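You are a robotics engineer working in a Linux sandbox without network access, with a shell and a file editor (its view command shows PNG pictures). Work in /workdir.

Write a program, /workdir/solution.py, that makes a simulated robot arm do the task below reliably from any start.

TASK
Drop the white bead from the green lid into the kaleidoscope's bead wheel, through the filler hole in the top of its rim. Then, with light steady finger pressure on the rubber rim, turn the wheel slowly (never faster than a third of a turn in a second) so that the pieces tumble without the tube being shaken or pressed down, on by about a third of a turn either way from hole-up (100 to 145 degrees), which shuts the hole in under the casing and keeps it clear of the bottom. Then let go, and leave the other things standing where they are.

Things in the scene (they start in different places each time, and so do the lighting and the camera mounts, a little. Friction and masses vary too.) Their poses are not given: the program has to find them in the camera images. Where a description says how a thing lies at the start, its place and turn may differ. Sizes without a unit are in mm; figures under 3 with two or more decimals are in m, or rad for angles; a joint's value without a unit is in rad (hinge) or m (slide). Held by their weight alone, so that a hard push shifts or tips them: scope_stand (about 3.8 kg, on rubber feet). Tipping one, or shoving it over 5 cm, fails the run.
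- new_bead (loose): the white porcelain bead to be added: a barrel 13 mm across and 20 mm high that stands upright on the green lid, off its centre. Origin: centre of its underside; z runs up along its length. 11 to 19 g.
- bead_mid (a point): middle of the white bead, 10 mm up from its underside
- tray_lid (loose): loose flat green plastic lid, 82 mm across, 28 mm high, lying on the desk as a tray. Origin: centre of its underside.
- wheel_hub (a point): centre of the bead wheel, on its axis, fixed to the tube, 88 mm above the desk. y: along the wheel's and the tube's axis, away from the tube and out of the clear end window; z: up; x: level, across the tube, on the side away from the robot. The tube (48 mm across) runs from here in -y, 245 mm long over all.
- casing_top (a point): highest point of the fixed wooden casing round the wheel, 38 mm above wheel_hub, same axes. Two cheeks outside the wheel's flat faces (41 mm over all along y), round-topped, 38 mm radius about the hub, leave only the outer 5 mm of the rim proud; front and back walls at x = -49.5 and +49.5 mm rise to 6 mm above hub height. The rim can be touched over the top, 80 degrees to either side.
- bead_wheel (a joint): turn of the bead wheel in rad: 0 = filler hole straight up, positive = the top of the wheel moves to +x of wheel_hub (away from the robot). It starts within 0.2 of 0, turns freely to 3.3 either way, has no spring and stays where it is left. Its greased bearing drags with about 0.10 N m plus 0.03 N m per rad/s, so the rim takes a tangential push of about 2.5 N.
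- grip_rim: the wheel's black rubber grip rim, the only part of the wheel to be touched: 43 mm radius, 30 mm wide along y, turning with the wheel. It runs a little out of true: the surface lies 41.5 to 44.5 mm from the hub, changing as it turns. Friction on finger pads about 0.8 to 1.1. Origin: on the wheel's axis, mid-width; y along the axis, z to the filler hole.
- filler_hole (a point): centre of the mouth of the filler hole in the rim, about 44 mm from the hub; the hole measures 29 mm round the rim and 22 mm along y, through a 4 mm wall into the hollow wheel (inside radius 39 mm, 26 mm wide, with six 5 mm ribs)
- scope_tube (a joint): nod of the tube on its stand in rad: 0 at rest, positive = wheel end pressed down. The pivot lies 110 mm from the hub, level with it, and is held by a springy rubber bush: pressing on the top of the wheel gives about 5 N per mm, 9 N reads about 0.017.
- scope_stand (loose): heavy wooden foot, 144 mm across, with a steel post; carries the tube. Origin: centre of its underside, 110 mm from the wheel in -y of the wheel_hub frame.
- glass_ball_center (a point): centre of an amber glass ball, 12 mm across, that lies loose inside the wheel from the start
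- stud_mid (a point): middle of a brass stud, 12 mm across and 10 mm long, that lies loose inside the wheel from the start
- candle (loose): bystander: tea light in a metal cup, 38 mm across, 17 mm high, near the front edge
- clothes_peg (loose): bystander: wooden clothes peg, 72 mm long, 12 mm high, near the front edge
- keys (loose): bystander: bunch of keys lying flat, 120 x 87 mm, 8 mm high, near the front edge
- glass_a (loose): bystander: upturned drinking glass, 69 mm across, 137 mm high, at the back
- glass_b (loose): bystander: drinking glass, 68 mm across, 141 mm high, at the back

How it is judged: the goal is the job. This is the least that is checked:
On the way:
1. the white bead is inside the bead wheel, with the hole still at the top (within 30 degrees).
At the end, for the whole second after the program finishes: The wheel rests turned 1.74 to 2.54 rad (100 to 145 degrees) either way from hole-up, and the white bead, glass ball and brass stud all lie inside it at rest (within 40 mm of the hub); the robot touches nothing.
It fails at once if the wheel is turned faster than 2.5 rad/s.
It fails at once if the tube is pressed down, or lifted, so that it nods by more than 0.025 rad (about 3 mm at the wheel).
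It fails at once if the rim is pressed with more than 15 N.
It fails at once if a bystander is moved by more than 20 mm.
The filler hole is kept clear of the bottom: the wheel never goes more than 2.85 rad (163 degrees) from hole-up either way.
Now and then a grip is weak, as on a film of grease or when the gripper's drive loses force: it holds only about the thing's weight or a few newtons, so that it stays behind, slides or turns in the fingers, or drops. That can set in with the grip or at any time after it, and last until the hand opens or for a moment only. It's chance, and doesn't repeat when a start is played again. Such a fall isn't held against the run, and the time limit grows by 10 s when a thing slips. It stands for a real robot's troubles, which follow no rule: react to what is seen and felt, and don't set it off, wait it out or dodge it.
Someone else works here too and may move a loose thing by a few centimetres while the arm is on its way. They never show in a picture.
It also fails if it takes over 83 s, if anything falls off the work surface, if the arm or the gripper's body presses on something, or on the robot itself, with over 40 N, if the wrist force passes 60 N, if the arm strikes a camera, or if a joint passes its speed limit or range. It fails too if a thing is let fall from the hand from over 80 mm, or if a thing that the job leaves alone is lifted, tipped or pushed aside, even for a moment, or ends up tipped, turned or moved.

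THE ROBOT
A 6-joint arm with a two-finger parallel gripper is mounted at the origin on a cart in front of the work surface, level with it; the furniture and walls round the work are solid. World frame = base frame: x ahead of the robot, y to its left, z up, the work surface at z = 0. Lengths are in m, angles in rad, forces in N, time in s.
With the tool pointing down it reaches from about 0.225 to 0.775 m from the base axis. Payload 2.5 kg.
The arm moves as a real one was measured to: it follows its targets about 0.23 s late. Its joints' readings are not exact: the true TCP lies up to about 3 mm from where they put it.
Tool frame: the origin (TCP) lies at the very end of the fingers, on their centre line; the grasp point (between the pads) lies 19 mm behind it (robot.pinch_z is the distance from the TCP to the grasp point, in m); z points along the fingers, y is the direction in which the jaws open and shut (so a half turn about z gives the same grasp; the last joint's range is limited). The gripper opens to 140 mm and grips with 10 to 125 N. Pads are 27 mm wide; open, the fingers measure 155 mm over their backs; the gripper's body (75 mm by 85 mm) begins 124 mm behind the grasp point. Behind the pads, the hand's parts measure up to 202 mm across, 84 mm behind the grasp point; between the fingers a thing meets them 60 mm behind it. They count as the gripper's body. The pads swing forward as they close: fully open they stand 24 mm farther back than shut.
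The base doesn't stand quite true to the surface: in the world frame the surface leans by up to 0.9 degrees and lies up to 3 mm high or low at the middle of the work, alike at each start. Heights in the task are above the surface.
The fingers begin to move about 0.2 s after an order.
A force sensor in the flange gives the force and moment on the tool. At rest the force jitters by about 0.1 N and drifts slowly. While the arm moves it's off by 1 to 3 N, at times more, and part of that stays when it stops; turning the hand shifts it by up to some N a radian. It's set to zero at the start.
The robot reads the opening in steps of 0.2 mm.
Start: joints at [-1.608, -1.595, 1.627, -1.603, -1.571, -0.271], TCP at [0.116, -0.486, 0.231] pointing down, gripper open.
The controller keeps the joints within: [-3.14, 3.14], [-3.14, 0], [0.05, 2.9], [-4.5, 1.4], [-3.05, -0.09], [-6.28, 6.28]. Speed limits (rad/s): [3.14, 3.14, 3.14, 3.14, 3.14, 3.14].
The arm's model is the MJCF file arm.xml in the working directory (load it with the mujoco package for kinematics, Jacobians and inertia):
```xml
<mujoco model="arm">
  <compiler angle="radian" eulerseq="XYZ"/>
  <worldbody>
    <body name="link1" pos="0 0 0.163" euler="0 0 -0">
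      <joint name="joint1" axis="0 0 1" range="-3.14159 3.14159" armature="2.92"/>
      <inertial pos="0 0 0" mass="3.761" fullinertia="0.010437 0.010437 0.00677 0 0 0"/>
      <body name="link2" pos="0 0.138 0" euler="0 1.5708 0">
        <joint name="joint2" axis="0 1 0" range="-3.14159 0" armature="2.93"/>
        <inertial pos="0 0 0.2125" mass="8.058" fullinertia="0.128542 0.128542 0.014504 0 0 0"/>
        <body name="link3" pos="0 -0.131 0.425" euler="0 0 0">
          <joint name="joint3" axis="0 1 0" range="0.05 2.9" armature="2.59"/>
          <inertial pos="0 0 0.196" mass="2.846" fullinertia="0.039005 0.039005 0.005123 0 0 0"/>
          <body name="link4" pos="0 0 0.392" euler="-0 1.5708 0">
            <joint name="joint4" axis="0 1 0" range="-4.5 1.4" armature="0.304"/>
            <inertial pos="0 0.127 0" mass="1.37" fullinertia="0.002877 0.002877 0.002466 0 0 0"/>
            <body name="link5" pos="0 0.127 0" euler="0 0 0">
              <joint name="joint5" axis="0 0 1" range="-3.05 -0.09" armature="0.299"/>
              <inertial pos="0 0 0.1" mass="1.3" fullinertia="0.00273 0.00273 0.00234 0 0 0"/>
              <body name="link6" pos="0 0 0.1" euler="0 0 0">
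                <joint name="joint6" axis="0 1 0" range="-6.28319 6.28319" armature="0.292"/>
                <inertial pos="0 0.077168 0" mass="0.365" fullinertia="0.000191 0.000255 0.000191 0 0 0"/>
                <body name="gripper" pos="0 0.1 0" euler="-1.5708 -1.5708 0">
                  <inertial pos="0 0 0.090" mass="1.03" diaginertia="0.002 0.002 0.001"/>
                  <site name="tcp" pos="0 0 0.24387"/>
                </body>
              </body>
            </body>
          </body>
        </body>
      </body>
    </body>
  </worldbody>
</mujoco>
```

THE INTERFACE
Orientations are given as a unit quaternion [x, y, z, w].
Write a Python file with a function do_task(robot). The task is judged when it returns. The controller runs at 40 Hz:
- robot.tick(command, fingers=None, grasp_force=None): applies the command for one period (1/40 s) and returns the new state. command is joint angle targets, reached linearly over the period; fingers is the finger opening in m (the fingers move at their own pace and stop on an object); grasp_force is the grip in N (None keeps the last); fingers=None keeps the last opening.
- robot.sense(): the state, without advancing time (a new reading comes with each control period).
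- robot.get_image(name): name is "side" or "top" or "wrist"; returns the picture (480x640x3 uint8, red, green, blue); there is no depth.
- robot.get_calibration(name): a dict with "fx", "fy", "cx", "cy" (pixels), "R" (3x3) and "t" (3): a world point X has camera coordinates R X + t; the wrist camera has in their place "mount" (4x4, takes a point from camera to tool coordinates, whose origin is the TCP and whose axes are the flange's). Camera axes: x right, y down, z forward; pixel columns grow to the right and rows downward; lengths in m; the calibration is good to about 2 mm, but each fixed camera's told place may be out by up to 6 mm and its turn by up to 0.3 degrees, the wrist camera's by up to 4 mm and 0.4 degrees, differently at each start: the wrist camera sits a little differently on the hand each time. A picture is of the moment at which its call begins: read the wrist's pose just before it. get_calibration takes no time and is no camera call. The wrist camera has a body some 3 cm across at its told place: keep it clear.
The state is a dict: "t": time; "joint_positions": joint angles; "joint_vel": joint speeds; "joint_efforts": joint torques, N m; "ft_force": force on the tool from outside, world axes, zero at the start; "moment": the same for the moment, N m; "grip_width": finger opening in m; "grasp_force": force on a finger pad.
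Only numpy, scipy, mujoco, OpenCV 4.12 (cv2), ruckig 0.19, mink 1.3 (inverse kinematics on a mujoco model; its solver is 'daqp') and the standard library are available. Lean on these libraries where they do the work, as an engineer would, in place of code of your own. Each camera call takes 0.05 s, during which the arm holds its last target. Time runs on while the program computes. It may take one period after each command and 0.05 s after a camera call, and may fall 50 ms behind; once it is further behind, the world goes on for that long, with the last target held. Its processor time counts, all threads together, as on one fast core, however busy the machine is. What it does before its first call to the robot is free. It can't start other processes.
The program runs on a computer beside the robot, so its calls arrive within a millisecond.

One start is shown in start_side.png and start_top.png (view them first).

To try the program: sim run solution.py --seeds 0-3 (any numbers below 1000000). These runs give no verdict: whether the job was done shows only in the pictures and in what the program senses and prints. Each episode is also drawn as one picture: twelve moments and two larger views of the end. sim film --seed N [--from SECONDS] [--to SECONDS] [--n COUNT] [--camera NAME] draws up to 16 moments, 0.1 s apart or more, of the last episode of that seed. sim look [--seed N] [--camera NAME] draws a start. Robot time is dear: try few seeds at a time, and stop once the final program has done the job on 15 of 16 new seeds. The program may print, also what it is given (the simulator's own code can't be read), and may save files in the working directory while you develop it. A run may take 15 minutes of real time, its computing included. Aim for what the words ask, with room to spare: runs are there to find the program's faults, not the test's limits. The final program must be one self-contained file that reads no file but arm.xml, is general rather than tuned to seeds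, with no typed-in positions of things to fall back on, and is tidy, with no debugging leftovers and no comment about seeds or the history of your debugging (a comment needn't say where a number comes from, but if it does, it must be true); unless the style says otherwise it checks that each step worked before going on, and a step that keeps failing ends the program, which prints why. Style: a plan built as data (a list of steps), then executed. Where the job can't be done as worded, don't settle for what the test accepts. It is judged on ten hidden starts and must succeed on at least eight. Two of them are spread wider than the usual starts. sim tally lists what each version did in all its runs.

```bash
cd /workdir; ls -la; cat arm.xml | head -5; sim --help; nproc
```

View /workdir/start_side.png

View /workdir/start_top.png

```text
total 848
drwxr-xr-x  3 agent agent   4096 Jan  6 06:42 .
drwxr-xr-x 23 root  root    4096 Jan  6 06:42 ..
-rw-r--r--  1 agent agent   1910 Jan  1  1970 arm.xml
drwxr-xr-x  2 agent agent   4096 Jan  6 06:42 pics
-rw-r--r--  1 agent agent 371767 Jan  1  1970 start_side.png
-rw-r--r--  1 agent agent 479219 Jan  1  1970 start_top.png
<mujoco model="arm">
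  <compiler angle="radian" eulerseq="XYZ"/>
  <worldbody>
    <body name="link1" pos="0 0 0.163" euler="0 0 -0">
      <joint name="joint1" axis="0 0 1" range="-3.14159 3.14159" armature="2.92"/>
usage: sim [-h] {run,look,film,tally} ...

positional arguments:
  {run,look,film,tally}

options:
  -h, --help            show this help message and exit
4
```

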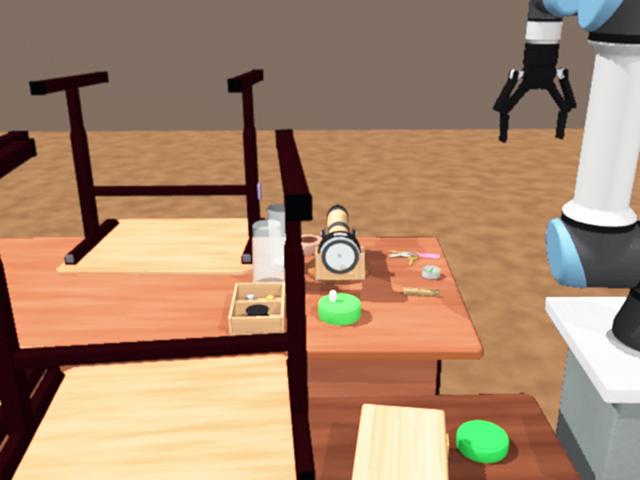

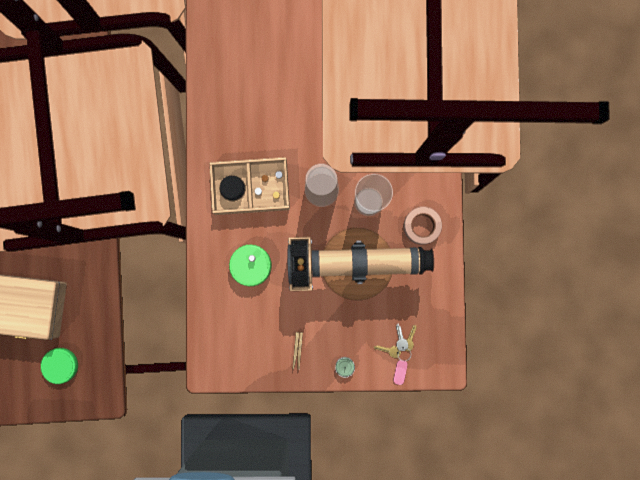

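```bash
cd /workdir; sim run --help; sim look --help; sim film --help; ls pics; sim tally; python3 -c "import matplotlib" ; for s in 1 2 3; do sim look --seed $s; done
```

```text
usage: sim run [-h] [--seeds SEEDS] [--film] program

positional arguments:
  program

options:
  -h, --help     show this help message and exit
  --seeds SEEDS
  --film
usage: sim look [-h] [--seed SEED] [--camera CAMERA]

options:
  -h, --help       show this help message and exit
  --seed SEED
  --camera CAMERA
usage: sim film [-h] [--seed SEED] [--from START] [--to STOP] [--n N]
                [--camera CAMERA]

options:
  -h, --help       show this help message and exit
  --seed SEED
  --from START
  --to STOP
  --n N
  --camera CAMERA
no runs yet
picture: /workdir/pics/look_1.png
picture: /workdir/pics/look_2.png
picture: /workdir/pics/look_3.png
Traceback (most recent call last):
  File "<string>", line 1, in <module>
    import matplotlib
ModuleNotFoundError: No module named 'matplotlib'
```

View /workdir/pics/look_1.png

View /workdir/pics/look_2.png

View /workdir/pics/look_3.png

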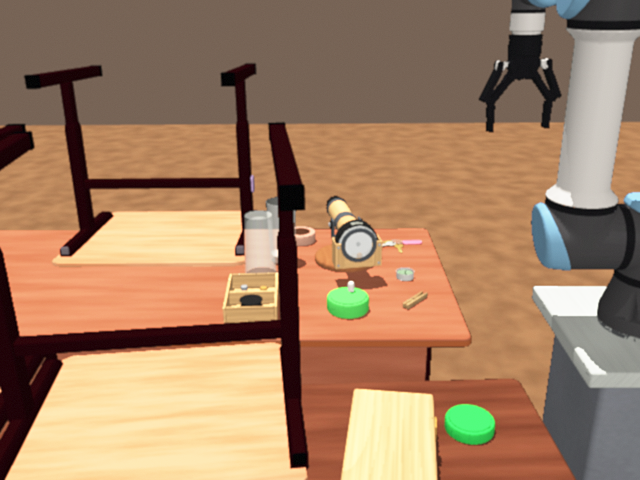

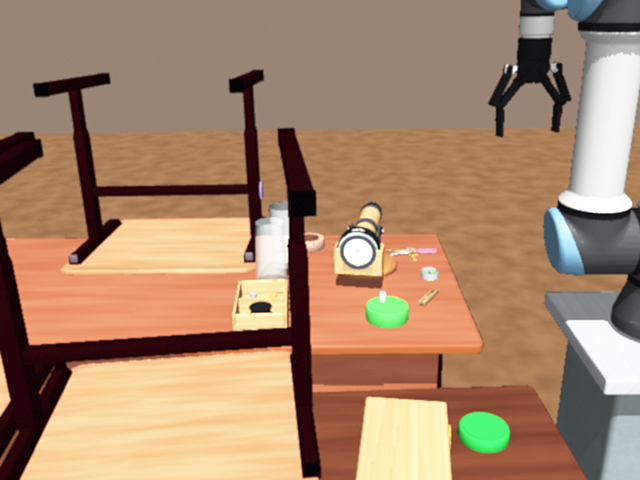

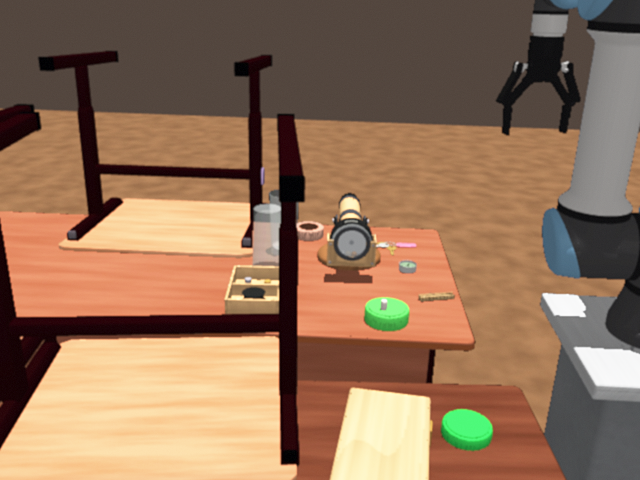

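```bash
cd /workdir; mkdir -p dev; cat > dev/e0.py <<'E'
import numpy as np, cv2, pickle, time
def do_task(robot):
    np.set_printoptions(precision=4,suppress=True)
    print(robot.sense(), robot.pinch_z, [a for a in dir(robot) if a[0]!='_'])
    d={}
    for n in ['side','top','wrist']:
        c=robot.get_calibration(n); print(n,c)
        im=robot.get_image(n); d[n]=(c,im)
        if 'R' in c: print('pos',-np.array(c['R']).T@np.array(c['t']))
    cv2.imwrite('dev/w0.png',d['wrist'][1][:,:,::-1])
    pickle.dump(d,open('dev/e0.pkl','wb'))
E
sim run dev/e0.py --seeds 0; ls dev pics
```

```text
seed 0: ran (1.45 s)
  peaks (forces smoothed over 0.04 s; joint_speed as a share of its limit): {'wrist_N': 0.03, 'joint_speed': 0.0}
  printed:
    {'t': 0.0, 'joint_positions': array([-1.6083, -1.5945,  1.6272, -1.6035, -1.5708, -0.2713]), 'joint_vel': array([ 0.0001, -0.0003, -0.0008, -0.0001, -0.0004, -0.0004]), 'joint_efforts': array([  0.0207, -23.0109, -23.6666,  -2.6486,  -0.0316,   0.0138]), 'ft_force': array([0., 0., 0.]), 'moment': array([-0.    , -0.0004,  0.0003]), 'grasp_force': 0.0, 'grip_width': 0.14005599999999999} 0.0188 ['MotionError', 'get_calibration', 'get_image', 'pinch_z', 'sense', 'tick']
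    side {'fx': 635.6016608383553, 'fy': 635.6016608383553, 'cx': 318.15163068681966, 'cy': 234.07799824490036, 'R': array([[-0.9993, -0.031 , -0.0214],
           [ 0.0098,  0.3343, -0.9424],
           [ 0.0364, -0.942 , -0.3338]]), 't': array([0.5934, 0.1604, 1.1437])}
    pos [0.5498 1.0421 0.5456]
    top {'fx': 710.8580165741193, 'fy': 710.8580165741193, 'cx': 320.393145945779, 'cy': 245.2383396038615, 'R': array([[ 0.0026, -0.9999,  0.0141],
           [-0.9982, -0.0035, -0.0594],
           [ 0.0595, -0.0139, -0.9981]]), 't': array([-0.188 ,  0.6206,  1.3763])}
    pos [ 0.5381 -0.1667  1.4133]
    wrist {'fx': 390.7474000786802, 'fy': 390.7474000786802, 'cx': 317.06392945891446, 'cy': 238.31789145137037, 'mount': array([[ 0.0003, -0.9702, -0.2424,  0.081 ],
           [ 1.    ,  0.0004, -0.0005,  0.0024],
           [ 0.0005, -0.2424,  0.9702, -0.2232],
           [ 0.    ,  0.    ,  0.    ,  1.    ]])}
1 run
dev:
e0.pkl
e0.py
w0.png

pics:
look_1.png
look_2.png
look_3.png
```

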